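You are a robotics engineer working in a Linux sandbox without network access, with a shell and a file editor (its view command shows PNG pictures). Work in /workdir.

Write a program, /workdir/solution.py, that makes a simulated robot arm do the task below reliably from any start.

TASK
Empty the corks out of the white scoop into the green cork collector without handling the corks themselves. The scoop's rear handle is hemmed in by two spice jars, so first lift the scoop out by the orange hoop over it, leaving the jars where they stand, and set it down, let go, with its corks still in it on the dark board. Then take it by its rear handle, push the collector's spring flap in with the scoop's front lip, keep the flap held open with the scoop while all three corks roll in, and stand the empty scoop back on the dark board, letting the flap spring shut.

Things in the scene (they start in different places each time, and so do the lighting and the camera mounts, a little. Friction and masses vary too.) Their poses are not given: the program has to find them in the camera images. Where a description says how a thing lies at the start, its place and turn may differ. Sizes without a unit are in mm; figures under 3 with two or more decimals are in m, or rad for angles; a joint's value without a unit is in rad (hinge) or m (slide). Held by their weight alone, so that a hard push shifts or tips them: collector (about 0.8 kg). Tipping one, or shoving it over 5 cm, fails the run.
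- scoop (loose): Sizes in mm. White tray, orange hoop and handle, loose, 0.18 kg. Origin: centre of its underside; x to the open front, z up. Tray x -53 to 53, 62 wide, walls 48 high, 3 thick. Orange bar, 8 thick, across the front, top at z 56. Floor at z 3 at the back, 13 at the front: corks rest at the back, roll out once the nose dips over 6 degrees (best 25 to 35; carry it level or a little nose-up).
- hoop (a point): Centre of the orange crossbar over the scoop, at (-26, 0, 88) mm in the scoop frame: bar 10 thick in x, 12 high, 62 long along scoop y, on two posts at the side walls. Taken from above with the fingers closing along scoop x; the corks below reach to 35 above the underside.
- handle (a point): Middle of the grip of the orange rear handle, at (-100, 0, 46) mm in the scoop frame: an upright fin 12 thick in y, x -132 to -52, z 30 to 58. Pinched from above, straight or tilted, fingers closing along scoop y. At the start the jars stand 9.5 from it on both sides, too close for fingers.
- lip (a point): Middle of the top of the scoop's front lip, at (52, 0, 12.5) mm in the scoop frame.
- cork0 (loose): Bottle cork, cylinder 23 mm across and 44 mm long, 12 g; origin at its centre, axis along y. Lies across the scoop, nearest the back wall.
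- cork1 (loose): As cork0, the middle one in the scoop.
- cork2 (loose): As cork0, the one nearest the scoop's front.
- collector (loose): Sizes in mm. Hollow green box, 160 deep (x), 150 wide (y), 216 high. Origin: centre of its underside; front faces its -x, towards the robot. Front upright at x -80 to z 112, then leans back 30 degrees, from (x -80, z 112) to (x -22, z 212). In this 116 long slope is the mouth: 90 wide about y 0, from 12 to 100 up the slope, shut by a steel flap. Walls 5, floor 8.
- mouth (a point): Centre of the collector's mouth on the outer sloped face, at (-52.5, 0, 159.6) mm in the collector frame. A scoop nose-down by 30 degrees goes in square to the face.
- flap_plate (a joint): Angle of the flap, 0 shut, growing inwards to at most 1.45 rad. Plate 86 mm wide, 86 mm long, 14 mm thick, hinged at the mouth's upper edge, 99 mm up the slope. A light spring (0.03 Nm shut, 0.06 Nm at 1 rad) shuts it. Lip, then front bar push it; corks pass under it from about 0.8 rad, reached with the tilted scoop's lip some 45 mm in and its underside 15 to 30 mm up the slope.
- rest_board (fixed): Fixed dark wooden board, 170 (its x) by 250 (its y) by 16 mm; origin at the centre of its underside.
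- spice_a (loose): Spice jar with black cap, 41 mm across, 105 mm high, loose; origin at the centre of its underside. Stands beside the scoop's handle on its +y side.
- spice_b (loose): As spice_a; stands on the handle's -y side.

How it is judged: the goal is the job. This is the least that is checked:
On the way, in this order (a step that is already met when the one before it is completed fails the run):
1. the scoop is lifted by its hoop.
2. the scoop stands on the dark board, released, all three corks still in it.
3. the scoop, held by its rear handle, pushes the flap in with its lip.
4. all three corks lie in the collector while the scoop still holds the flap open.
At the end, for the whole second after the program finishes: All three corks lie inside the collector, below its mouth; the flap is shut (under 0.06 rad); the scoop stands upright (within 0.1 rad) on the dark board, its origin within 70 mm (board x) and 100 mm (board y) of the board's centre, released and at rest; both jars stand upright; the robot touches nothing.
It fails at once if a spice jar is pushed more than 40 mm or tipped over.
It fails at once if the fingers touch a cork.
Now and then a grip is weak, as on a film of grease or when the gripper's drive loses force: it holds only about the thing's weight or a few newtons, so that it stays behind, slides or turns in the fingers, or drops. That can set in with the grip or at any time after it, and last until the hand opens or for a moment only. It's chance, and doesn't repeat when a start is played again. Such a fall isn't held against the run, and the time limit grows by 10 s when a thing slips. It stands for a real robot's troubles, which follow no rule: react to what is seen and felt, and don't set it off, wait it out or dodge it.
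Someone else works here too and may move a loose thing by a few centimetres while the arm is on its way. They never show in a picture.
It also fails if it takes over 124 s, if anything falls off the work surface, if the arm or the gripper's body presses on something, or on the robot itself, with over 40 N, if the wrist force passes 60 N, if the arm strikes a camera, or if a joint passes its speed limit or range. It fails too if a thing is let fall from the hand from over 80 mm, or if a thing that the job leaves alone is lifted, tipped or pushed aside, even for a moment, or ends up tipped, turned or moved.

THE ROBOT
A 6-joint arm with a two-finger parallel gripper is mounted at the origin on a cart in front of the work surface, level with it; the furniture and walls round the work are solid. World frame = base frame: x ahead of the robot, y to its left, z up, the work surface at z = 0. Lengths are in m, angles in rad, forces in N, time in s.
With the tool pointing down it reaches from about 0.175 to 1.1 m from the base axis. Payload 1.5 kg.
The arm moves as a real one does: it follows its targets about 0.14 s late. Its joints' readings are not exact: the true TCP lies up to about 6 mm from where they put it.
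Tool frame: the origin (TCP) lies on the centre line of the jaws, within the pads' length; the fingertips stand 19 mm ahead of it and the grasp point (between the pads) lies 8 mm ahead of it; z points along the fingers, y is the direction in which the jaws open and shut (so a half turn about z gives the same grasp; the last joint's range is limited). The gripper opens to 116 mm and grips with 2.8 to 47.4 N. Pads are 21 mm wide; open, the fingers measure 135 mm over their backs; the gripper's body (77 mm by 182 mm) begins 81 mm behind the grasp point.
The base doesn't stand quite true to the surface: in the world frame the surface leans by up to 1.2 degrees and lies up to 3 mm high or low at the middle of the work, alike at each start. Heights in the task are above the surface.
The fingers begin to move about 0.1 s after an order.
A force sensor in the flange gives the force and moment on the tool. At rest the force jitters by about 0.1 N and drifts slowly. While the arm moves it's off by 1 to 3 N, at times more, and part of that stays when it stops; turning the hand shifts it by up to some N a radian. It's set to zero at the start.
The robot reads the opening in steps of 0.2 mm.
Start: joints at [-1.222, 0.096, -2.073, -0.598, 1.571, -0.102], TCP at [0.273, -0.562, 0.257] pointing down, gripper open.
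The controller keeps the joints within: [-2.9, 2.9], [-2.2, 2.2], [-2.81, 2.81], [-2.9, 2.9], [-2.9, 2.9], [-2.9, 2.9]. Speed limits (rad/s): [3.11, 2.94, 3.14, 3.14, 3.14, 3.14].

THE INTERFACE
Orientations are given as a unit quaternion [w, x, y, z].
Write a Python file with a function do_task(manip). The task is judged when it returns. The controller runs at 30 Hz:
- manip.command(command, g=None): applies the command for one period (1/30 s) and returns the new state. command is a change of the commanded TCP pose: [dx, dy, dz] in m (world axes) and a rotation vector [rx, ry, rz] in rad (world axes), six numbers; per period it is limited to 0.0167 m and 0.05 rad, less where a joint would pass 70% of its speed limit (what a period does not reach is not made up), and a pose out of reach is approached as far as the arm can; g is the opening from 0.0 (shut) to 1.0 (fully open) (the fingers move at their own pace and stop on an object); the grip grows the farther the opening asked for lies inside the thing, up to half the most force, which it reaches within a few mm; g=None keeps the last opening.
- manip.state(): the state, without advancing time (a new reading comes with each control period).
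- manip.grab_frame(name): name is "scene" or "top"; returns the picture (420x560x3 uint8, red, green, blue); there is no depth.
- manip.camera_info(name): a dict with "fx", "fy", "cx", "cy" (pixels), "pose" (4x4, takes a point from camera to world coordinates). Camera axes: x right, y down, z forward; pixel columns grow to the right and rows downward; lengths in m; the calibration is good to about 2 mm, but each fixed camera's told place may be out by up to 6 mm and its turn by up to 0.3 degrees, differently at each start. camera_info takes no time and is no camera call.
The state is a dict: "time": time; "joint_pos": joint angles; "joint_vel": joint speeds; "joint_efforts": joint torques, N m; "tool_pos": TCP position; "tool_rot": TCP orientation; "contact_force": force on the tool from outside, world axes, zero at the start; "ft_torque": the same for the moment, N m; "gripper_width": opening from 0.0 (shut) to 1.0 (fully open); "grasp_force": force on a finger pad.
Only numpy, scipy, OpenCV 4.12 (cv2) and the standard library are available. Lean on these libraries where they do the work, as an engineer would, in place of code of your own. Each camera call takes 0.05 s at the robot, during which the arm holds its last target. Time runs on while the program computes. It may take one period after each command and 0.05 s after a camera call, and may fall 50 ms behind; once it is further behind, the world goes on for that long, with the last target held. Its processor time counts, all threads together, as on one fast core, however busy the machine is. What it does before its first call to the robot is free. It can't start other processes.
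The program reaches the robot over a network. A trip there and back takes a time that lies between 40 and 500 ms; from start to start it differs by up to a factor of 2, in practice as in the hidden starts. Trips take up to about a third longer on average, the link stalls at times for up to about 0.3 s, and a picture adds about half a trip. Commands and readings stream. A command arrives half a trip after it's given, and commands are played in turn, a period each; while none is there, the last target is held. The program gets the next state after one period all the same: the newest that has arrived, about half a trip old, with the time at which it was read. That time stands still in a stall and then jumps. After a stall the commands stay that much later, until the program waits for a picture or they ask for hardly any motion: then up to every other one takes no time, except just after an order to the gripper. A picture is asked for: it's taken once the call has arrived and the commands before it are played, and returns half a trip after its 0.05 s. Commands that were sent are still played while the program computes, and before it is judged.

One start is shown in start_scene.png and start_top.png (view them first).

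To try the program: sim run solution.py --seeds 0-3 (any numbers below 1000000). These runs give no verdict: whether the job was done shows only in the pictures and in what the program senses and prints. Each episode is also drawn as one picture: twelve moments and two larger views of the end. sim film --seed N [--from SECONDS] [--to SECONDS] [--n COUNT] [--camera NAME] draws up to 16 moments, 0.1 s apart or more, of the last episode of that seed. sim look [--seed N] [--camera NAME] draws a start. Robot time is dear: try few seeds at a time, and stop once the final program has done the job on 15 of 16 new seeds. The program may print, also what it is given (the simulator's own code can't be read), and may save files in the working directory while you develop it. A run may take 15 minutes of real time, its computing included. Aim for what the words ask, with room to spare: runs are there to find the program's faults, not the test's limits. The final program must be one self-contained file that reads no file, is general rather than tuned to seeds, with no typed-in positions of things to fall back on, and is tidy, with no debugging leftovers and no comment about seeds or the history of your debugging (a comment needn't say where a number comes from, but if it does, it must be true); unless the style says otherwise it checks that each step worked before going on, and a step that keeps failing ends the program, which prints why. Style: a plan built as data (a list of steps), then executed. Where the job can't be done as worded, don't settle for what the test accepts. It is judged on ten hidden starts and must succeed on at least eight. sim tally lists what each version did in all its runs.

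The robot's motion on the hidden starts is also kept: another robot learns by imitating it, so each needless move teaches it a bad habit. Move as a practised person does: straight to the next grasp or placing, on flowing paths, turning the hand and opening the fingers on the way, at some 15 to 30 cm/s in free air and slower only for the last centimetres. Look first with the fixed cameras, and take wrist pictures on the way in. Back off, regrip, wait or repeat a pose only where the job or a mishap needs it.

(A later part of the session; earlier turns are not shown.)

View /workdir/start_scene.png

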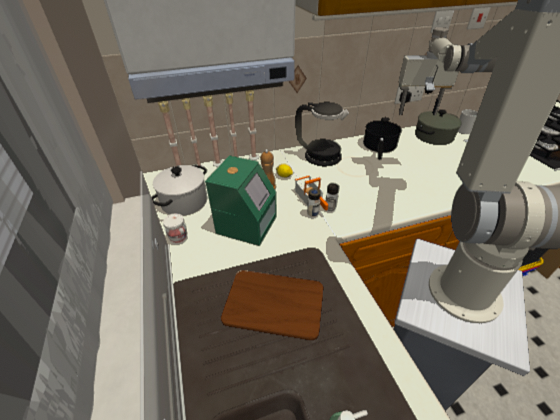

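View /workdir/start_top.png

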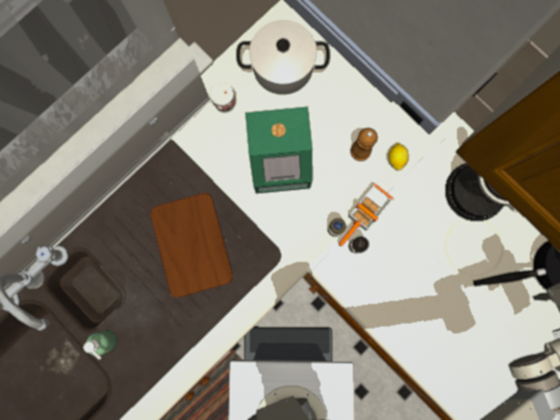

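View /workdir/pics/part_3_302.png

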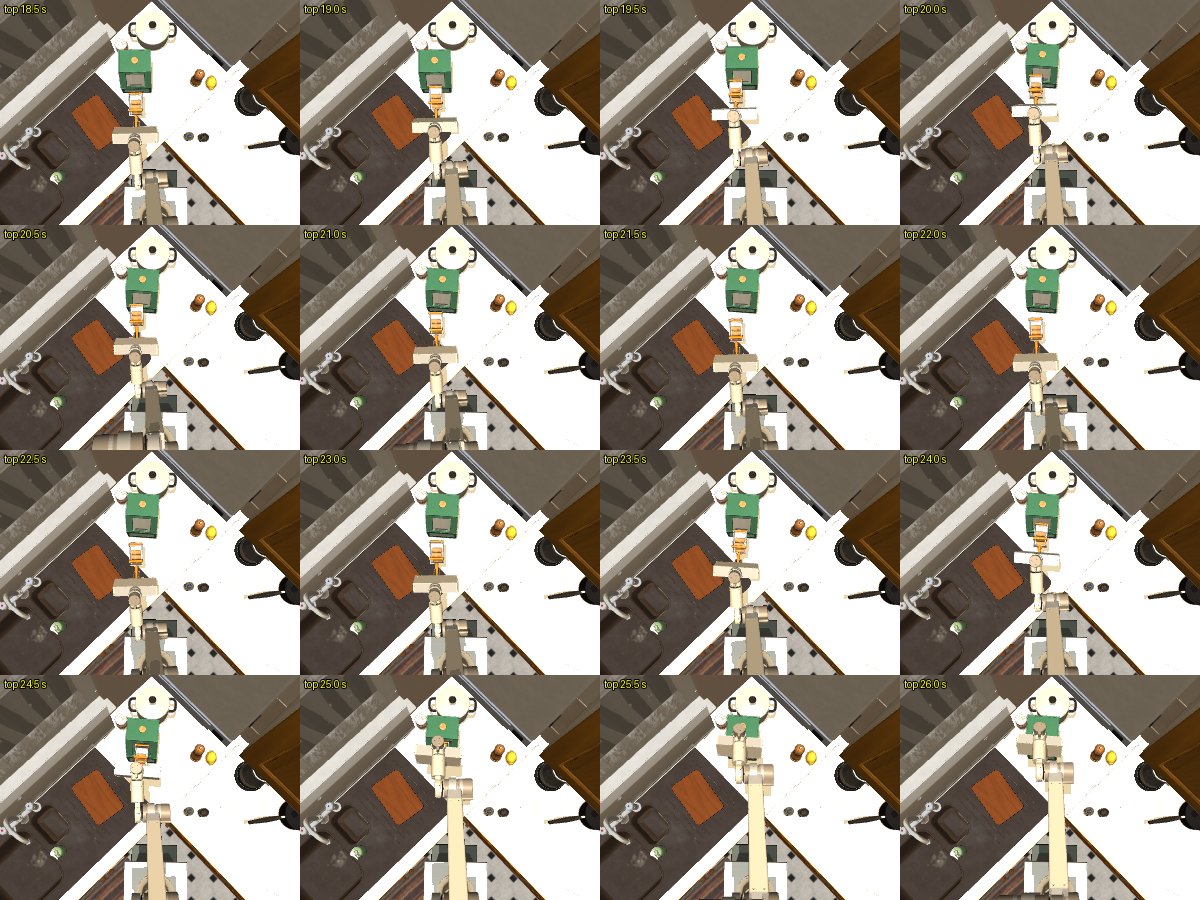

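```bash
cd /workdir && grep -h "was moved" *.txt /tmp/bash_jobs.*/*/stdout 2>/dev/null | sed 's/.*upsets/upsets/' | sort | uniq -c; grep -l "was moved" /tmp/bash_jobs.*/*/stdout *.txt; sim film --seed 301 --from 18.5 --to 26.0 --n 16 --camera top; sim tally | tail -30
```

```text
      1 upsets: ['collector was moved 25 mm at 7.9 s']
/tmp/bash_jobs.1000/82757beb4880/stdout
out.txt
picture: /workdir/pics/part_4_301.png
versions 1-6: 24 runs
version 7, dev2.py: 1 runs, on seeds 2; peak wrist force 2 N, highest fall 0 mm, largest shift of a thing to be left alone 0 mm
version 8, dev.py: 4 runs, on seeds 5-8; peak wrist force 24 N, highest fall 96 mm, largest shift of a thing to be left alone 0 mm
version 9, dev.py: 6 runs, on seeds 20-25; peak wrist force 24 N, highest fall 95 mm, largest shift of a thing to be left alone 0 mm
version 10, dev.py: 4 runs, on seeds 24-25,142,146; peak wrist force 23 N, highest fall 96 mm, largest shift of a thing to be left alone 0 mm
version 11, dev2.py: 3 runs, on seeds 2-4; peak wrist force 64 N, highest fall 91 mm, largest shift of a thing to be left alone 0 mm
version 12, dev2.py: 3 runs, on seeds 2-4; peak wrist force 25 N, highest fall 106 mm, largest shift of a thing to be left alone 0 mm
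version 13, dev2.py: 2 runs, on seeds 2-3; peak wrist force 24 N, highest fall 105 mm, largest shift of a thing to be left alone 0 mm
version 14, dev2.py: 2 runs, on seeds 2-3; peak wrist force 23 N, highest fall 77 mm, largest shift of a thing to be left alone 0 mm
version 15, dev2.py: 2 runs, on seeds 2-3; peak wrist force 24 N, highest fall 96 mm, largest shift of a thing to be left alone 0 mm
version 16, solution.py: 4 runs, on seeds 200-203; peak wrist force 22 N, highest fall 99 mm, largest shift of a thing to be left alone 0 mm
version 17, dev.py: 1 runs, on seeds 201; peak wrist force 24 N, highest fall 73 mm, largest shift of a thing to be left alone 0 mm
version 18, solution.py as it stands: 4 runs, on seeds 300-303; peak wrist force 23 N, highest fall 89 mm, largest shift of a thing to be left alone 0 mm
```

View /workdir/pics/part_4_301.png

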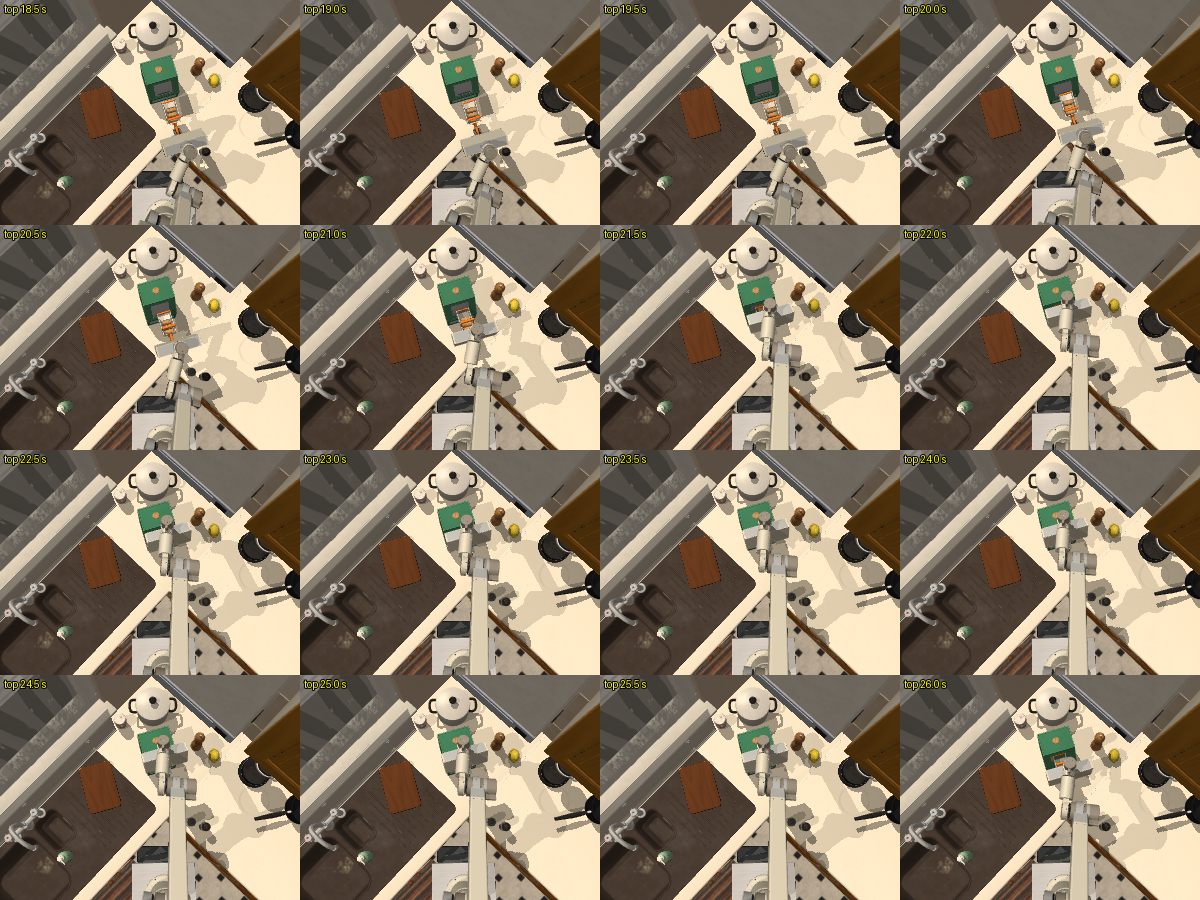

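```bash
cd /workdir && cp solution.py v18.py && python3 - <<'E'
s=open('solution.py').read()
def r(a,b):
    global s
    assert s.count(a)==1,a
    s=s.replace(a,b)
r('''WAY_IN = [(-14, 27, -7, 0.09), (0, 32, -4, 0.06), (23, 31.5, 2, 0.045),
          (26, 27, 14, 0.013), (30, 21, 26, 0.016), (39, 20, 30, 0.035)]
''','''WAY_IN = [(-14, 27, -7, 0.09), (0, 32, -4, 0.06), (23, 32, 1, 0.045)]
TIPPING = [WAY_IN[-1], (26, 27, 14, 0.014), (30, 21, 26, 0.016), (39, 20, 30, 0.035)]
''')
r("OPEN_DEPTH = 0.044","LIP_DEPTH, OPEN_DEPTH = 0.014, 0.044")
i=s.index('    def push_flap(self):'); j=s.index('    def hold_flap(self):')
s=s[:i]+'''    def push_flap(self):
        self.go_in(WAY_IN)

    def tip_scoop(self):
        self.go_in(TIPPING, then=[(self.pouring_pose(), 0.04)])

'''+s[j:]
r('''    # ---- actions
''','''    def go_in(self, places, then=()):
        """Move into the mouth. A jolt stops the scoop for as long as the corks cannot have rolled."""
        def caught():
            blocked = self.force_step() @ self.held[:3, 0] < -3
            return dip_of(self.held) < 7 * DEG and (blocked or self.jolted(JERK_AT_MOUTH))

        route = [(self.at_mouth(*place), speed) for *place, speed in places] + list(then)
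        require(not self.carry(route, ease=0.35, until=caught), "the scoop slipped or caught on its way in")

    # ---- actions
''')
r('''    def check_in_mouth(self):
''','''    def check_lip_in(self):
        """The last check before the corks roll, for the collector may have been moved meanwhile."""
        if not self.see_collector():
            self.look("scene")
            self.see_collector()
        require(self.depth() > LIP_DEPTH, "the collector has moved and the lip is not in its mouth")

    def check_in_mouth(self):
''')
r('''    def pour_again(self):
''','''    def push_again(self):
        return "push flap"

    def pour_again(self):
''')
r('''    Step("push flap", Job.push_flap, Job.check_in_mouth, Job.catch_corks),
''','''    Step("push flap", Job.push_flap, Job.check_held, Job.catch_corks),
    Step("look at lip", Job.look_from_above, Job.check_lip_in, Job.push_again),
    Step("tip scoop", Job.tip_scoop, Job.check_in_mouth, Job.catch_corks),
''')
r("def look_round(self):","def look_from_above(self):")
r("Job.look_round,","Job.look_from_above,")
open('solution.py','w').write(s)
E
cat solution.py rec.py > dev.py; sim run dev.py --seeds 301-302
```

```text
seed 301: ran (37.63 s, 0.44 s of it while the program computed)
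  peaks (forces smoothed over 0.04 s; joint_speed as a share of its limit): {'wrist_N': 23.05, 'joint_speed': 0.63}; upsets: ['collector was moved 23 mm at 20.1 s']
  printed:
     0.0 find things    dF=0.0 q3=0.00 S1=0.95 B2=1.00 C2=0.99 S2=0.89 scoop [ 435.8 -211.9    2.1  -19.3] col [675.5  -3.1   0.1  14.6]
     1.0 reach hoop     dF=2.1 q3=-2.51 S1=0.84 C1=1.00 scoop [-0.2  0.7  0.   0.4] col [-0.   0.3  0.  -0.2]
     3.7 grip hoop      dF=2.7 q3=-2.54 
     5.6 carry to board dF=7.9 q3=-2.54 landed=6.9 gf=24
    10.1 release hoop   dF=16.5 q3=-2.17 scoop [-54.3 538.8  16.   33.3]
    10.6 reach handle   dF=3.0 q3=-2.38 S1=0.93 corks=2.87 C1=1.00 bias [-2.7 -0.7  0. ] scoop [-0.  -0.2  0.  -0.2] col [-2.8 -0.4 -0.   0.5]
    13.0 grip handle    dF=4.5 q3=-2.42 
    14.9 heft           dF=2.4 q3=-2.41 tilt=12 M=0.225
    15.6 carry to mouth dF=3.1 q3=-2.76 S2=0.92 held-nominal [-1.4 -0.6  4.8 -0.1  0.5  0. ] nose [-45.9  -0.7  18.4  -0.2 -40.5   0.1] C2=0.95 col [ 0.  -0.1 -0.  -0.2] gf=24
    19.0 push flap      dF=1.4 q3=-2.76 gf=24
    20.4 look at lip    dF=0.0 q3=0.00 C1=0.91 col [21.9  6.5  0.1  0.1]
    'look at lip' failed: the collector has moved and the lip is not in its mouth.
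    'push flap' failed: the scoop slipped or caught on its way in.
    22.3 carry to mouth dF=2.8 q3=-2.75 S2=0.89 held-nominal [-0.  -1.   0.3  0.1 -0.1 -0. ] nose [-41.1  -1.7  15.8   0.  -47.9   0. ] corks=2.81 C2=0.99 col [-0.1  0.  -0.  -0.2] gf=24
    24.4 push flap      dF=2.4 q3=-2.75 gf=24
    25.8 look at lip    dF=0.0 q3=0.00 C1=0.94 col [ 0.3 -0.2 -0.   0.3]
    26.2 tip scoop      dF=4.0 q3=-2.49 S1=0.53 S1=0.53 C1=0.93 col [ 1.9  0.4  0.  -0.3]
    28.7 hold flap      dF=0.6 q3=-2.04 gf=24 depth=53.4
    29.4 carry back     dF=5.2 q3=-2.69 S1=0.81 held-nominal [-2.4 -3.7 -3.4  0.   2.2  0. ] nose [ 48.9 324.5  62.   -0.1 -27.5   0.2] corks=0.00 gf=24
    32.8 stand scoop    dF=2.5 q3=-2.42 scoop [-2.8  0.3 -0.   0.5]
    34.9 back off       dF=2.2 q3=-2.42 S1=0.80 corks=0.00 C1=1.00 scoop [ 1.6 -1.7 -0.   1.1] col [ 0.1 -0.4 -0.   0.5]
    36.1 look round     dF=0.0 q3=0.00 
    Done: the scoop is empty and stands on the board, and the flap is shut.
    data/r_0.33249.pkl
seed 302: ran (35.5 s, 0.71 s of it while the program computed)
  peaks (forces smoothed over 0.04 s; joint_speed as a share of its limit): {'wrist_N': 23.52, 'joint_speed': 0.65}; upsets: ['collector was moved 35 mm at 19.3 s']
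  printed:
     0.0 find things    dF=0.0 q3=0.00 S1=0.95 B2=1.00 C2=1.00 S2=0.91 scoop [ 510.4 -199.     1.1   -2.4] col [716.6 107.7  -0.5   2.3]
     1.1 reach hoop     dF=2.6 q3=-2.38 S1=0.87 C1=1.00 scoop [-0.1  1.1 -0.   1.1] col [-0.1  0.2  0.  -0.2]
     3.9 grip hoop      dF=0.9 q3=-2.40 
     5.8 carry to board dF=9.0 q3=-2.43 landed=4.1 gf=24
    10.3 release hoop   dF=13.4 q3=-2.32 scoop [-30.1 502.9  16.    3.4]
    10.8 reach handle   dF=2.4 q3=-2.50 S1=0.81 corks=2.78 C1=1.00 bias [-2.9 -0.1 -0. ] scoop [-0.  -1.7  0.   0.5] col [-2.7 -0.2 -0.1  0.2]
    13.2 grip handle    dF=2.4 q3=-2.53 
    15.1 heft           dF=1.9 q3=-2.52 tilt=12 M=0.260
    15.8 carry to mouth dF=2.1 q3=-2.70 S2=0.91 held-nominal [ 1.2  0.8  1.9  0.  -0.7  0. ] nose [-42.7   0.9  18.6   0.1 -41.7  -0. ] C2=0.95 col [ 0.1 -0.  -0.1 -0. ] gf=24
    'push flap' failed: the scoop slipped or caught on its way in.
    20.5 carry to mouth dF=3.1 q3=-2.73 S2=0.94 held-nominal [-0.9 -1.   0.2  0.1  4.2  0. ] nose [-39.9  -0.9  12.8   0.2 -45.8  -0.1] corks=2.78 C2=0.39 C2=0.96 col [ 25.5 -34.   -0.2  -4.6] gf=24
    22.6 push flap      dF=2.0 q3=-2.71 gf=24
    24.2 look at lip    dF=0.0 q3=0.00 C1=0.89 col [-0.2  0.1 -0.   0.2]
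    24.6 tip scoop      dF=2.4 q3=-2.40 S1=0.72 held-nominal [  9.   -5.  -11.7  -0.1   1.9  -0. ] nose [58.1 -5.4  5.1 -0.1  5.4 -0. ] C1=0.93 col [ 1.1 -0.6  0.  -0.4]
    27.0 hold flap      dF=1.1 q3=-1.92 gf=24 depth=47.4
    27.7 carry back     dF=2.5 q3=-2.55 S1=0.87 held-nominal [-4.1 -6.4  2.  -0.   3.1 -0. ] nose [-128.2  211.1  -47.2    0.2  -21.4   -0. ] corks=0.00 gf=24
    30.5 stand scoop    dF=3.7 q3=-2.51 scoop [-3.   0.5  0.  -5.1]
    32.8 back off       dF=1.3 q3=-2.51 S1=0.87 corks=0.00 C1=1.00 scoop [ 2.6 -1.1 -0.   1.2] col [-0.2  0.5 -0.   0.4]
    34.0 look round     dF=0.0 q3=0.00 
    Done: the scoop is empty and stands on the board, and the flap is shut.
    data/r_0.34415.pkl
seed 301 drawn, picture: /workdir/pics/film_62_301.png
seed 302 drawn, picture: /workdir/pics/film_62_302.png
2 run
```

```bash
cd /workdir && python3 - <<'E'
import pickle,numpy as np
from scipy.spatial.transform import Rotation as R
np.set_printoptions(precision=2,suppress=True,linewidth=200)
for f in ('data/r_0.33249.pkl','data/r_0.34415.pkl'):
    d=pickle.load(open(f,'rb')); m=d['marks']; L=[s for _,_,s in d['log']]; print(m)
    T=np.array([s['ft_torque'] for s in L]); F=np.array([s['contact_force'] for s in L])
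    for (n,k),(n2,k2) in zip(m,m[1:]):
        if n in('push flap','tip scoop'):
            a=[];b=[]
            for i in range(k,min(k2,k+45)):
                M=R.from_quat(np.roll(L[i]['tool_rot'],-1)).as_matrix(); y=-M[:,1]; x=np.cross(y,[0,0,1])
                a.append((T[i]-T[i-8:i-2].mean(0))@y); b.append((F[i-1:i+1].mean(0)-F[i-10:i-4].mean(0))@x)
            print(n,k,'\n  T',' '.join('%d'%(100*x) for x in a),'\n  F',' '.join('%.1f'%x for x in b))
E
```

```text
[('find things', 0), ('reach hoop', 0), ('grip hoop', 66), ('carry to board', 124), ('release hoop', 259), ('reach handle', 274), ('grip handle', 332), ('heft', 389), ('carry to mouth', 411), ('push flap', 483), ('look at lip', 524), ('push flap', 524), ('carry to mouth', 569), ('push flap', 603), ('look at lip', 643), ('tip scoop', 643), ('hold flap', 701), ('carry back', 722), ('stand scoop', 810), ('back off', 872), ('look round', 897)]
push flap 483 
  T 11 8 10 6 3 2 1 1 0 0 0 0 5 4 1 7 0 0 -1 0 -3 -5 -8 -7 -7 -6 -5 -6 -3 -2 -3 -4 -4 -5 -4 -6 -4 -4 -4 -5 -2 
  F 0.1 -0.0 -0.1 -0.2 -0.2 -0.0 0.1 0.2 0.1 0.0 -0.0 0.0 -0.1 -0.3 -0.6 -0.8 -0.8 -0.9 -1.0 -0.4 -0.0 0.0 0.4 0.5 0.2 0.1 0.1 0.2 0.1 -0.2 -0.2 0.3 0.3 -0.2 -0.1 -0.2 -0.8 -0.8 -0.4 -0.2 -0.3
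push flap 524 
  T -4 -3 -2 -3 -3 -1 -1 0 0 0 0 1 0 21 -1 -5 -10 -8 -3 5 15 20 26 15 17 2 2 -3 -4 -2 -4 -5 -4 -2 -26 42 4 -1 -10 -3 3 10 11 13 26 
  F -0.3 -0.2 -0.3 -0.3 -0.1 -0.1 -0.0 -0.0 -0.2 -0.3 -0.2 -0.1 -0.1 -0.2 0.5 1.5 1.6 1.2 0.9 0.8 0.3 -0.7 -1.2 -0.9 -1.2 -1.1 -0.5 -0.5 -0.2 0.1 -0.1 0.1 0.3 0.5 1.2 0.1 -0.1 1.8 2.0 1.0 0.5 0.2 0.0 -0.3 -0.4
push flap 603 
  T 3 8 9 8 5 4 3 0 0 1 0 0 -2 -12 4 9 14 9 5 -1 -8 -14 -21 -24 -24 -22 -19 -15 -11 -8 -4 0 -1 5 7 5 4 0 0 -3 
  F 1.1 0.9 0.8 0.8 0.6 0.4 0.4 0.1 -0.1 -0.0 0.1 -0.1 -0.2 -0.0 -0.2 -0.8 -0.9 -1.1 -1.9 -1.9 -1.5 -1.2 0.1 0.8 0.7 1.3 1.3 0.6 0.1 -0.4 -0.5 -0.4 -0.3 -0.6 -0.8 -0.9 -0.9 -0.8 -0.7 -0.4
tip scoop 643 
  T -5 -6 -6 -3 -2 -1 1 3 5 4 2 0 -5 -4 -6 -4 -16 -29 -38 -34 -27 -15 -4 3 16 26 25 19 19 17 15 8 6 0 -1 -4 -8 -10 -11 -12 -13 -20 -3 -2 -21 
  F -0.4 -0.6 -0.3 -0.3 -0.3 -0.1 -0.2 -0.2 -0.1 0.0 0.2 0.2 0.0 0.0 -0.1 -0.4 -0.5 -0.7 -0.9 -0.6 -0.3 0.2 0.3 -0.0 0.3 -0.1 -1.2 -1.4 -1.6 -2.4 -2.8 -2.2 -1.3 -1.1 -0.8 -0.4 -0.3 -0.2 -0.2 -0.4 -0.6 0.0 0.2 -0.7 -0.4
[('find things', 0), ('reach hoop', 0), ('grip hoop', 70), ('carry to board', 127), ('release hoop', 263), ('reach handle', 277), ('grip handle', 336), ('heft', 392), ('carry to mouth', 413), ('push flap', 465), ('carry to mouth', 528), ('push flap', 563), ('look at lip', 613), ('tip scoop', 613), ('hold flap', 671), ('carry back', 692), ('stand scoop', 764), ('back off', 832), ('look round', 857)]
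push flap 465 
  T 2 2 1 0 2 0 0 0 0 0 0 1 1 3 4 2 2 1 -1 -5 -7 -11 -11 -10 -10 -9 -8 -6 -5 -6 -5 -5 -2 -3 -2 -3 -2 -2 -4 26 21 14 6 2 -2 
  F -0.0 -0.5 -0.5 -0.7 -0.9 -0.6 -0.4 -0.2 -0.1 0.0 0.2 0.3 0.2 -0.1 -0.5 -0.4 -0.5 -0.4 -0.1 -0.1 0.2 0.2 0.2 0.3 -0.1 -0.2 0.1 -0.1 0.0 0.2 0.0 -0.3 -0.4 -0.1 0.1 -0.1 -0.0 -0.1 -0.3 -1.2 -1.8 -1.8 -1.9 -1.7 -1.2
push flap 563 
  T -2 0 1 -3 -1 0 0 0 0 0 4 8 3 -6 1 6 6 2 -3 -3 -7 -8 -10 -9 -7 -6 -5 -5 -4 -5 -4 -5 -5 -6 -5 -7 -5 -5 -5 -3 -4 -4 -4 6 2 
  F 1.0 0.8 0.5 0.3 -0.1 -0.3 -0.1 -0.1 -0.1 -0.2 -0.1 -0.2 -0.4 -0.7 -0.5 -0.3 -0.4 -0.2 0.4 0.6 0.5 0.5 0.7 0.7 0.4 0.3 0.1 -0.4 -0.6 -0.5 -0.2 0.0 0.3 0.3 0.4 0.4 0.4 0.2 0.3 0.5 -0.0 -0.3 -0.3 -0.4 -0.3
tip scoop 613 
  T -6 -6 -9 -6 -5 -5 -2 -3 0 1 -1 0 -3 -3 0 0 2 -9 -13 -8 -6 -3 -7 -7 -9 9 1 6 11 15 16 9 5 1 -1 -4 -9 -11 -15 -35 -6 -14 -50 -3 -41 
  F -0.2 -0.2 0.3 0.7 0.4 0.3 0.4 0.3 0.3 0.3 0.1 0.0 -0.1 -0.1 0.2 -0.1 -0.6 -0.5 -0.6 -0.3 0.1 0.1 -0.1 -0.3 0.1 -0.0 -0.5 -0.5 -0.9 -1.0 -1.1 -1.6 -1.7 -1.9 -1.6 -0.7 -0.4 -0.2 0.1 0.8 1.0 0.6 0.9 0.3 0.2
```

```bash
cd /workdir && python3 - <<'E'
s=open('solution.py').read()
def r(a,b):
    global s
    assert s.count(a)==1,a
    s=s.replace(a,b)
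i=s.index('    def go_in(self'); j=s.index('    # ---- actions\n')
s=s[:i]+s[j:]
i=s.index('    def push_flap(self):'); j=s.index('    def hold_flap(self):')
s=s[:i]+'''    def push_flap(self):
        """Lip first and level, so that the corks stay back; a jolt stops it."""
        def caught():
            return self.force_step() @ self.held[:3, 0] < -3 or self.jolted(JERK_AT_MOUTH)

        depth, aside, _ = self.nose()
        route = [(self.at_mouth(*place), speed) for *place, speed in WAY_IN
                 if place[0] * MM > depth - 0.005 or abs(aside) > 0.009]
        require(not self.carry(route, ease=0.45, until=caught), "the scoop slipped or caught on its way in")

    def tip_scoop(self):
        route = [(self.at_mouth(*place), speed) for *place, speed in TIPPING]
        self.carry(route + [(self.pouring_pose(), 0.04)], ease=0.45)

'''+s[j:]
r('''    def depth(self):
        """How far the held scoop's nose is inside the mouth."""
        return apply(inv(self.collector @ SLOPE) @ self.held, NOSE)[0]
''','''    def nose(self):
        """How far the held scoop's nose is inside the mouth, to its side and up the slope."""
        return apply(inv(self.collector @ SLOPE) @ self.held, NOSE)

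    def depth(self):
        return self.nose()[0]
''')
open('solution.py','w').write(s)
E
cat solution.py rec.py > dev.py; sim run dev.py --seeds 301 | grep -v "hoop\|handle"
```

```text
seed 301: ran (34.13 s, 0.55 s of it while the program computed)
  peaks (forces smoothed over 0.04 s; joint_speed as a share of its limit): {'wrist_N': 22.88, 'joint_speed': 0.54}; upsets: ['collector was moved 23 mm at 20.3 s']
  printed:
     0.0 find things    dF=0.0 q3=0.00 S1=0.95 B2=1.00 C2=0.99 S2=0.89 scoop [ 435.8 -211.9    2.1  -19.3] col [675.5  -3.1   0.1  14.6]
     5.7 carry to board dF=8.3 q3=-2.54 landed=7.0 gf=24
    15.0 heft           dF=2.8 q3=-2.41 tilt=12 M=0.211
    15.8 carry to mouth dF=3.1 q3=-2.76 S2=0.92 held-nominal [-1.3 -0.8  4.7 -0.2  0.7  0. ] nose [-45.7  -1.   18.2  -0.2 -40.3   0.1] C2=0.95 col [-0.  -0.1 -0.  -0.2] gf=24
    19.1 push flap      dF=1.9 q3=-2.76 gf=24
    20.6 look at lip    dF=0.0 q3=0.00 C1=0.91 col [21.9  6.5  0.1  0.1]
    'look at lip' failed: the collector has moved and the lip is not in its mouth.
    21.1 push flap      dF=1.8 q3=-2.55 gf=24
    22.1 look at lip    dF=0.0 q3=0.00 C1=0.88 col [ 0.3 -0.1 -0.   0.1]
    22.6 tip scoop      dF=4.8 q3=-2.49 S1=0.60 S1=0.60 held-nominal [ 3.3 -2.4 -8.2 -0.   2.2  0. ] nose [58.2 -2.4 10.8 -0.   2.2  0. ] C1=0.90 col [3.9 0.5 0.1 0.3]
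    25.2 hold flap      dF=0.6 q3=-2.04 gf=24 depth=50.0
    25.9 carry back     dF=5.1 q3=-2.70 S1=0.81 held-nominal [ 2.7 -2.9 -9.4 -0.  -0.8 -0. ] nose [ 57.6 326.6  55.7  -0.2 -28.    0.2] corks=0.00 gf=24
    29.3 stand scoop    dF=2.3 q3=-2.42 scoop [-2.9  0.6 -0.   1.1]
    31.3 back off       dF=1.7 q3=-2.42 S1=0.81 corks=0.00 C1=1.00 scoop [ 1.  -2.6 -0.   0.6] col [ 0.1 -0.6  0.   0.1]
    32.6 look round     dF=0.0 q3=0.00 
    Done: the scoop is empty and stands on the board, and the flap is shut.
    data/r_0.33249.pkl
seed 301 drawn, picture: /workdir/pics/film_63_301.png
1 run
```

```bash
cd /workdir && awk 'length>112' solution.py; sim run solution.py --seeds 400-403 | tee final.txt
```

```text
seed 400: ran (32.06 s, 0.55 s of it while the program computed)
  peaks (forces smoothed over 0.04 s; joint_speed as a share of its limit): {'wrist_N': 24.2, 'joint_speed': 0.49}
  printed:
    Done: the scoop is empty and stands on the board, and the flap is shut.
seed 401: ran (29.89 s, 0.28 s of it while the program computed)
  peaks (forces smoothed over 0.04 s; joint_speed as a share of its limit): {'wrist_N': 23.31, 'joint_speed': 0.54}
  printed:
    Done: the scoop is empty and stands on the board, and the flap is shut.
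seed 402: ran (30.48 s, 0.23 s of it while the program computed)
  peaks (forces smoothed over 0.04 s; joint_speed as a share of its limit): {'wrist_N': 20.19, 'joint_speed': 0.5}; upsets: ['collector was moved 20 mm at 17.1 s']
  printed:
    Done: the scoop is empty and stands on the board, and the flap is shut.
seed 403: ran (33.44 s, 0.39 s of it while the program computed)
  peaks (forces smoothed over 0.04 s; joint_speed as a share of its limit): {'wrist_N': 25.05, 'joint_speed': 0.48}; upsets: ['collector was moved 28 mm at 20.3 s']
  printed:
    'look at lip' failed: the collector has moved and the lip is not in its mouth.
    Done: the scoop is empty and stands on the board, and the flap is shut.
seed 400 drawn, picture: /workdir/pics/film_67_400.png
seed 401 drawn, picture: /workdir/pics/film_67_401.png
seed 402 drawn, picture: /workdir/pics/film_67_402.png
seed 403 drawn, picture: /workdir/pics/film_67_403.png
4 run
```

```bash
cd /workdir && sim run solution.py --seeds 404-407 | tee -a final.txt
cat > ends.py <<'E'
import sys,glob,cv2,numpy as np,os
ims=[]
for s in sys.argv[1:]:
    f=max(glob.glob('pics/film_*_%s.png'%s),key=os.path.getmtime); im=cv2.imread(f)[675:]
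    t=np.hstack([im[10:370,110:470],im[120:400,730:1050].repeat(1,0) if 0 else cv2.resize(im[130:390,740:1040],(415,360))]); cv2.putText(t,s,(5,22),0,0.8,(0,255,255),2); ims.append(t)
cv2.imwrite('pics/E.png',np.vstack([np.hstack(ims[i:i+2]) for i in range(0,len(ims),2)]))
E
python3 ends.py 400 401 402 403 404 405 406 407
```

```text
seed 404: ran (31.86 s, 0.54 s of it while the program computed)
  peaks (forces smoothed over 0.04 s; joint_speed as a share of its limit): {'wrist_N': 21.74, 'joint_speed': 0.5}
  printed:
    'carry to mouth' failed: the scoop slipped on its way.
    Done: the scoop is empty and stands on the board, and the flap is shut.
seed 405: ran (31.12 s, 0.47 s of it while the program computed)
  peaks (forces smoothed over 0.04 s; joint_speed as a share of its limit): {'wrist_N': 23.47, 'joint_speed': 0.46}
  printed:
    Done: the scoop is empty and stands on the board, and the flap is shut.
seed 406: ran (31.1 s, 0.51 s of it while the program computed)
  peaks (forces smoothed over 0.04 s; joint_speed as a share of its limit): {'wrist_N': 21.4, 'joint_speed': 0.49}
  printed:
    Done: the scoop is empty and stands on the board, and the flap is shut.
seed 407: ran (30.7 s, 0.38 s of it while the program computed)
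  peaks (forces smoothed over 0.04 s; joint_speed as a share of its limit): {'wrist_N': 22.53, 'joint_speed': 0.43}
  printed:
    Done: the scoop is empty and stands on the board, and the flap is shut.
seed 404 drawn, picture: /workdir/pics/film_71_404.png
seed 405 drawn, picture: /workdir/pics/film_71_405.png
seed 406 drawn, picture: /workdir/pics/film_71_406.png
seed 407 drawn, picture: /workdir/pics/film_71_407.png
4 run
```

View /workdir/pics/E.png

```bash
cd /workdir && sim film --seed 404 --from 15.6 --to 19.4 --n 16 --camera scene
```

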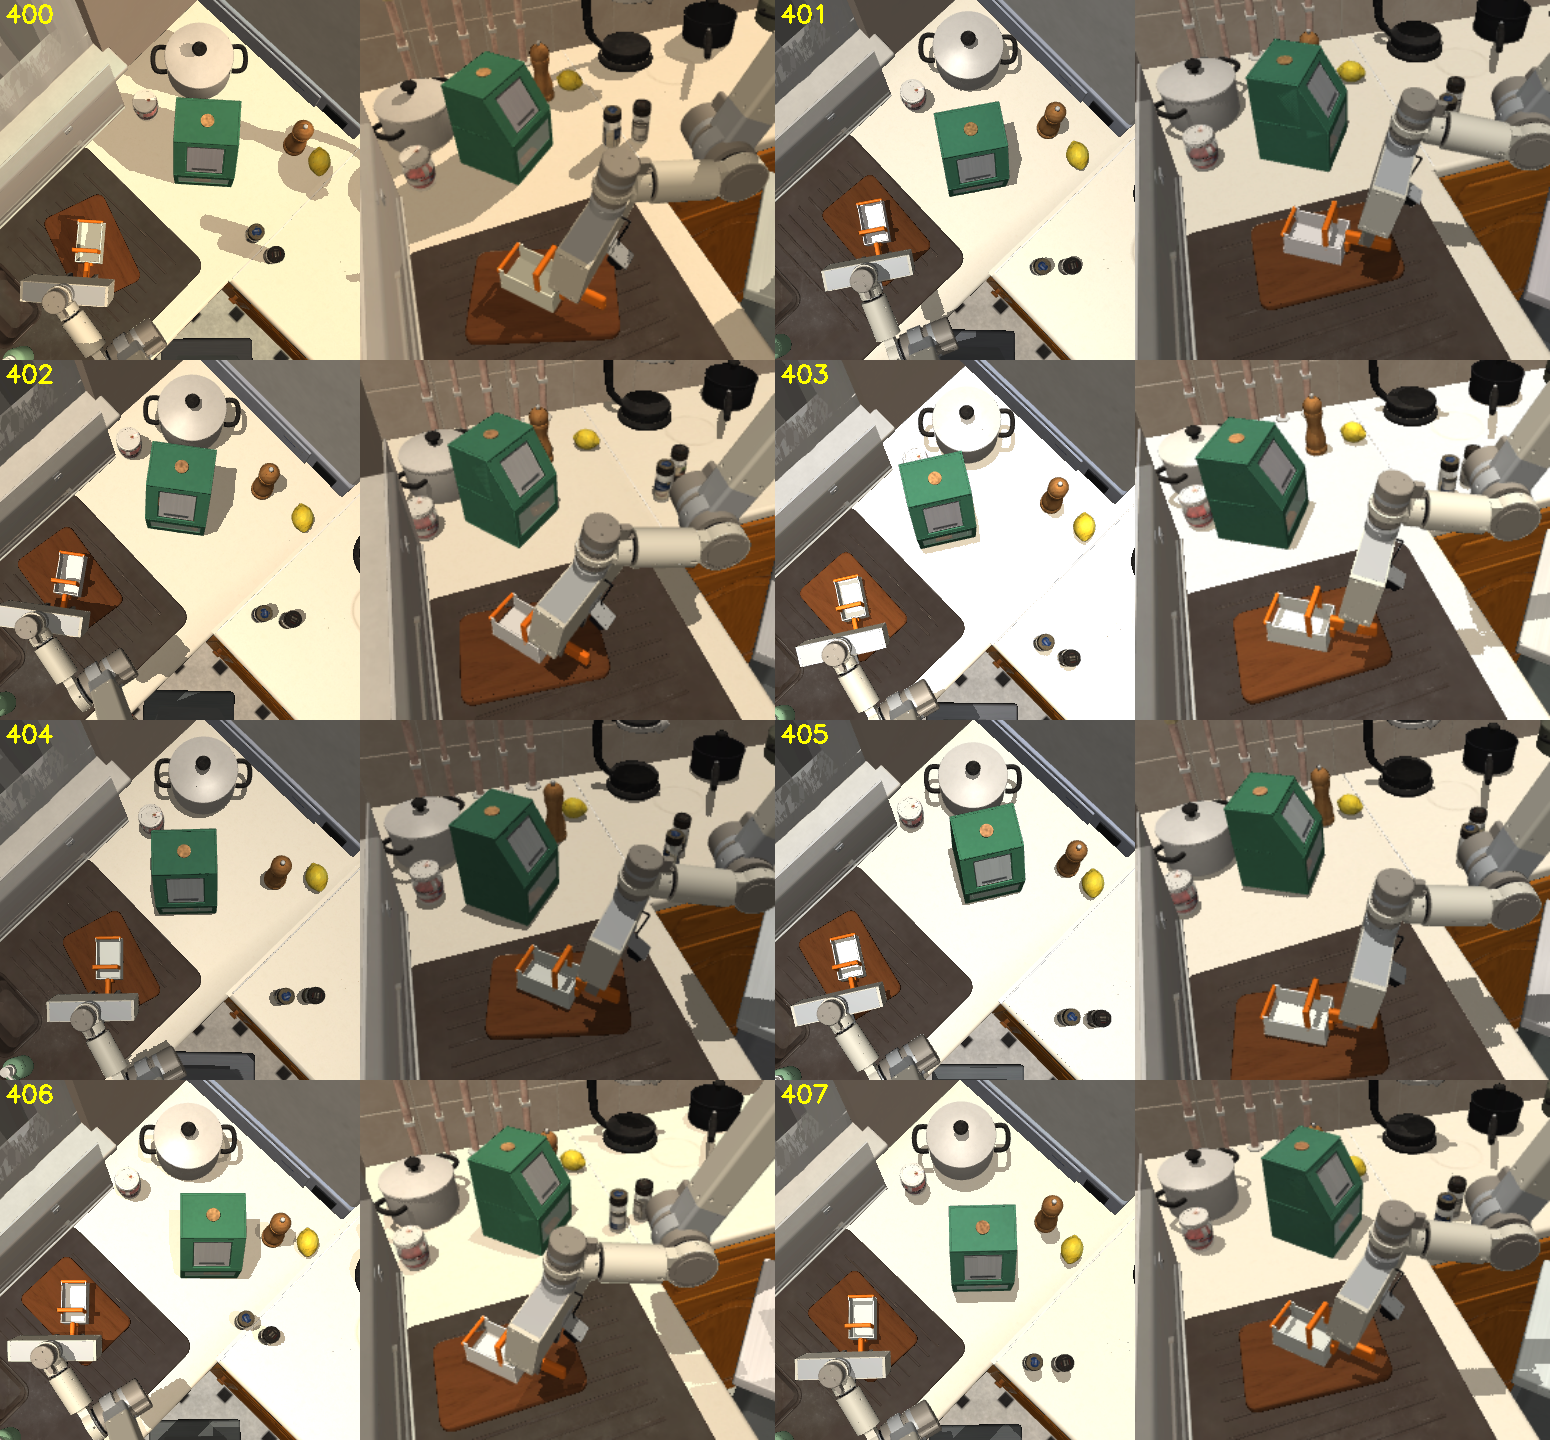

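```text
picture: /workdir/pics/part_5_404.png
```

View /workdir/pics/part_5_404.png

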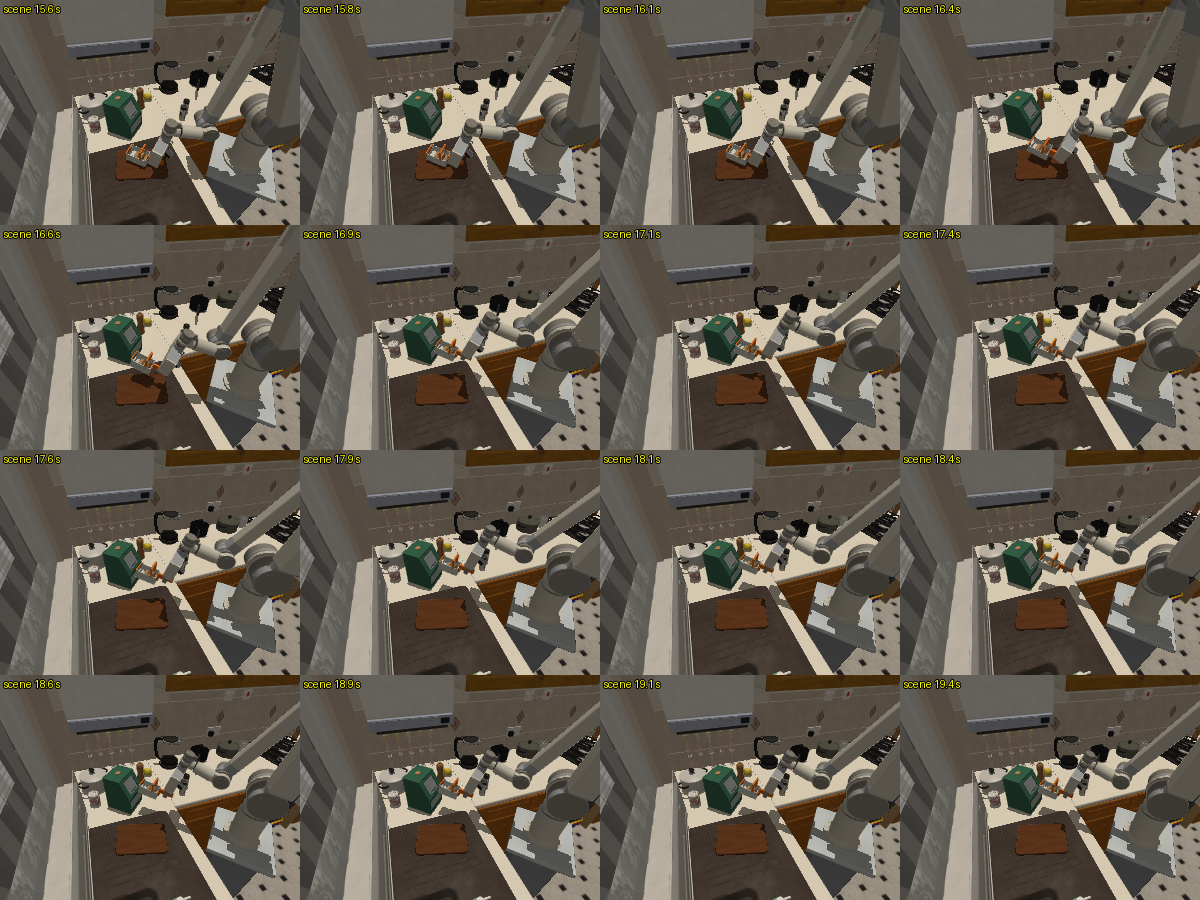

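```bash
cd /workdir && sim run solution.py --seeds 408-411 | tee -a final.txt | grep -v drawn
```

```text
seed 408: ran (32.6 s, 0.38 s of it while the program computed)
  peaks (forces smoothed over 0.04 s; joint_speed as a share of its limit): {'wrist_N': 24.08, 'joint_speed': 0.48}; upsets: ['collector was moved 26 mm at 18.3 s']
  printed:
    Done: the scoop is empty and stands on the board, and the flap is shut.
seed 409: ran (35.38 s, 0.47 s of it while the program computed)
  peaks (forces smoothed over 0.04 s; joint_speed as a share of its limit): {'wrist_N': 22.84, 'joint_speed': 0.58}
  printed:
    'carry to board' failed: the grip is weak.
    'carry to mouth' failed: the scoop slipped on its way.
    Done: the scoop is empty and stands on the board, and the flap is shut.
seed 410: ran (32.45 s, 0.61 s of it while the program computed)
  peaks (forces smoothed over 0.04 s; joint_speed as a share of its limit): {'wrist_N': 24.0, 'joint_speed': 0.48}
  printed:
    Done: the scoop is empty and stands on the board, and the flap is shut.
seed 411: ran (33.09 s, 0.42 s of it while the program computed)
  peaks (forces smoothed over 0.04 s; joint_speed as a share of its limit): {'wrist_N': 22.32, 'joint_speed': 0.48}
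  printed:
    Done: the scoop is empty and stands on the board, and the flap is shut.
4 run
```

```bash
cd /workdir && sim run solution.py --seeds 412-415 | tee -a final.txt | grep -v drawn; python3 ends.py 408 409 410 411 412 413 414 415; sim film --seed 409 --from 17.6 --to 22.0 --n 16 --camera scene
```

```text
seed 412: ran (29.91 s, 0.29 s of it while the program computed)
  peaks (forces smoothed over 0.04 s; joint_speed as a share of its limit): {'wrist_N': 20.66, 'joint_speed': 0.48}
  printed:
    Done: the scoop is empty and stands on the board, and the flap is shut.
seed 413: ran (32.21 s, 0.26 s of it while the program computed)
  peaks (forces smoothed over 0.04 s; joint_speed as a share of its limit): {'wrist_N': 22.17, 'joint_speed': 0.48}
  printed:
    Done: the scoop is empty and stands on the board, and the flap is shut.
seed 414: ran (33.32 s, 0.32 s of it while the program computed)
  peaks (forces smoothed over 0.04 s; joint_speed as a share of its limit): {'wrist_N': 23.13, 'joint_speed': 0.51}
  printed:
    Done: the scoop is empty and stands on the board, and the flap is shut.
seed 415: ran (30.44 s, 0.53 s of it while the program computed)
  peaks (forces smoothed over 0.04 s; joint_speed as a share of its limit): {'wrist_N': 20.73, 'joint_speed': 0.49}
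  printed:
    Done: the scoop is empty and stands on the board, and the flap is shut.
4 run
picture: /workdir/pics/part_6_409.png
```

View /workdir/pics/E.png

View /workdir/pics/part_6_409.png

```bash
cd /workdir && sim tally; grep -n "seed\|print(\|open(" solution.py; python3 -m pyflakes solution.py 2>&1 | head
```

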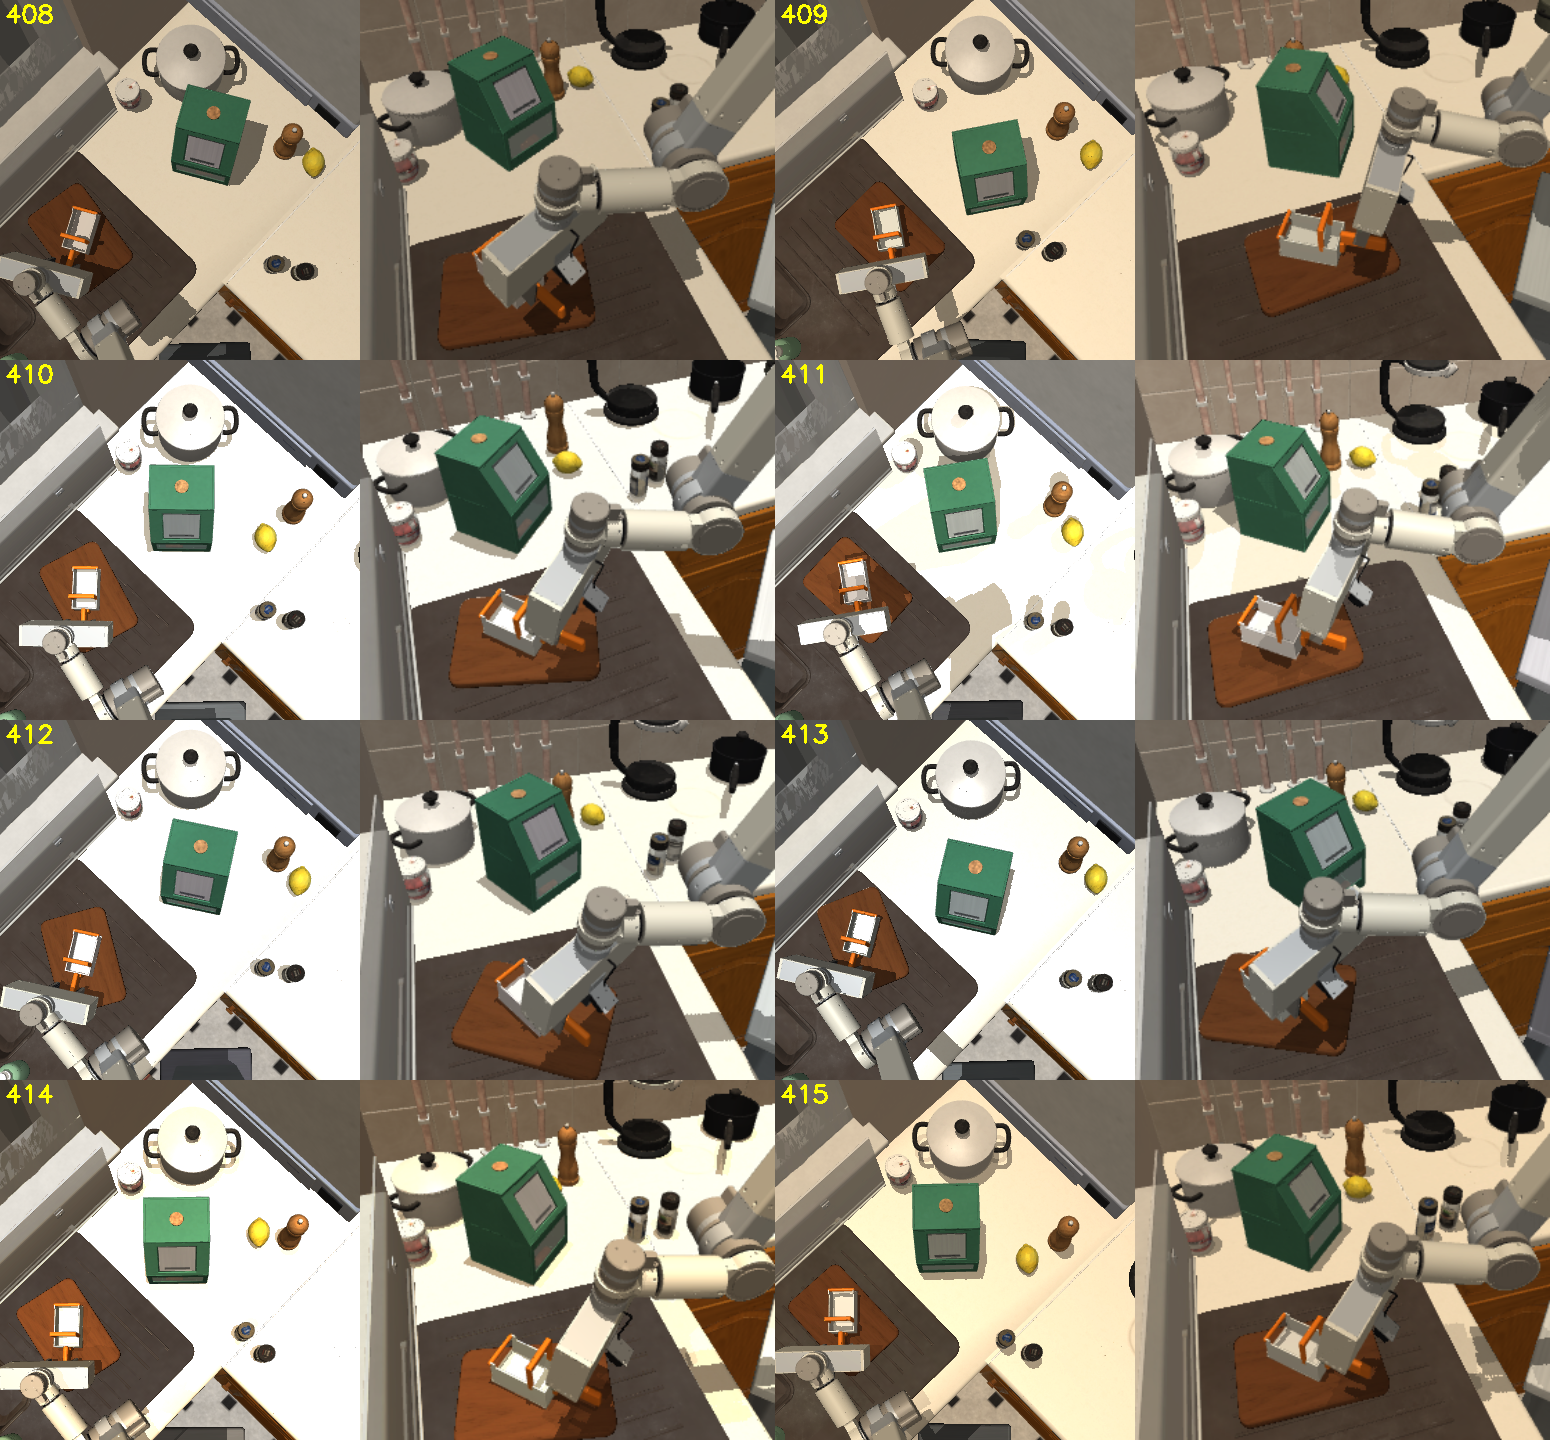

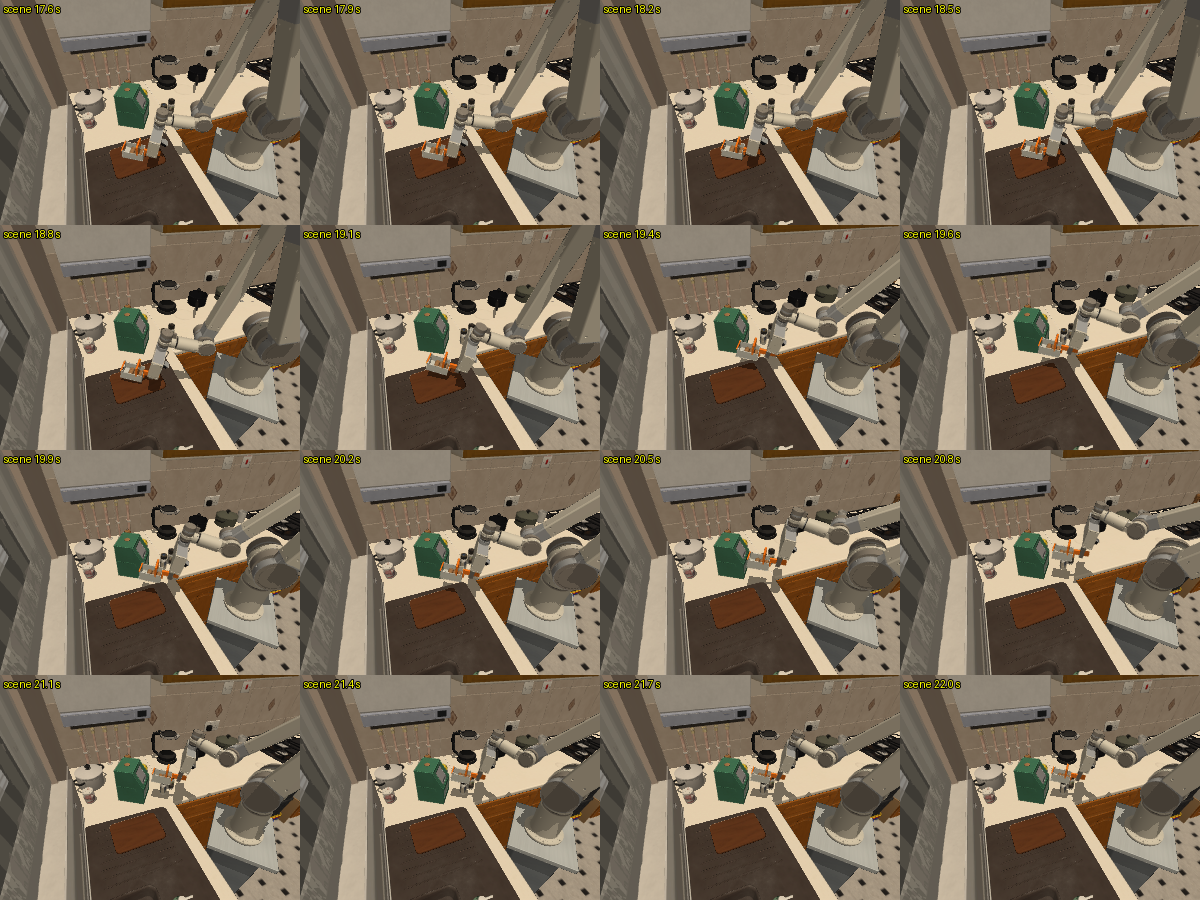

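```text
versions 1-9: 35 runs
version 10, dev.py: 4 runs, on seeds 24-25,142,146; peak wrist force 23 N, highest fall 96 mm, largest shift of a thing to be left alone 0 mm
version 11, dev2.py: 3 runs, on seeds 2-4; peak wrist force 64 N, highest fall 91 mm, largest shift of a thing to be left alone 0 mm
version 12, dev2.py: 3 runs, on seeds 2-4; peak wrist force 25 N, highest fall 106 mm, largest shift of a thing to be left alone 0 mm
version 13, dev2.py: 2 runs, on seeds 2-3; peak wrist force 24 N, highest fall 105 mm, largest shift of a thing to be left alone 0 mm
version 14, dev2.py: 2 runs, on seeds 2-3; peak wrist force 23 N, highest fall 77 mm, largest shift of a thing to be left alone 0 mm
version 15, dev2.py: 2 runs, on seeds 2-3; peak wrist force 24 N, highest fall 96 mm, largest shift of a thing to be left alone 0 mm
version 16, solution.py: 4 runs, on seeds 200-203; peak wrist force 22 N, highest fall 99 mm, largest shift of a thing to be left alone 0 mm
version 17, dev.py: 1 runs, on seeds 201; peak wrist force 24 N, highest fall 73 mm, largest shift of a thing to be left alone 0 mm
version 18, solution.py: 4 runs, on seeds 300-303; peak wrist force 23 N, highest fall 89 mm, largest shift of a thing to be left alone 0 mm
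version 19, dev.py: 2 runs, on seeds 301-302; peak wrist force 24 N, highest fall 99 mm, largest shift of a thing to be left alone 0 mm
version 20, dev.py: 1 runs, on seeds 301; peak wrist force 23 N, highest fall 92 mm, largest shift of a thing to be left alone 0 mm
version 21, solution.py as it stands: 16 runs, on seeds 400-415; peak wrist force 25 N, highest fall 102 mm, largest shift of a thing to be left alone 0 mm
1097:            print(f"'{step.name}' failed: {mishap}.")
1103:                print(f"Giving up: {reason}.")
1105:    print("Done: the scoop is empty and stands on the board, and the flap is shut.")
```

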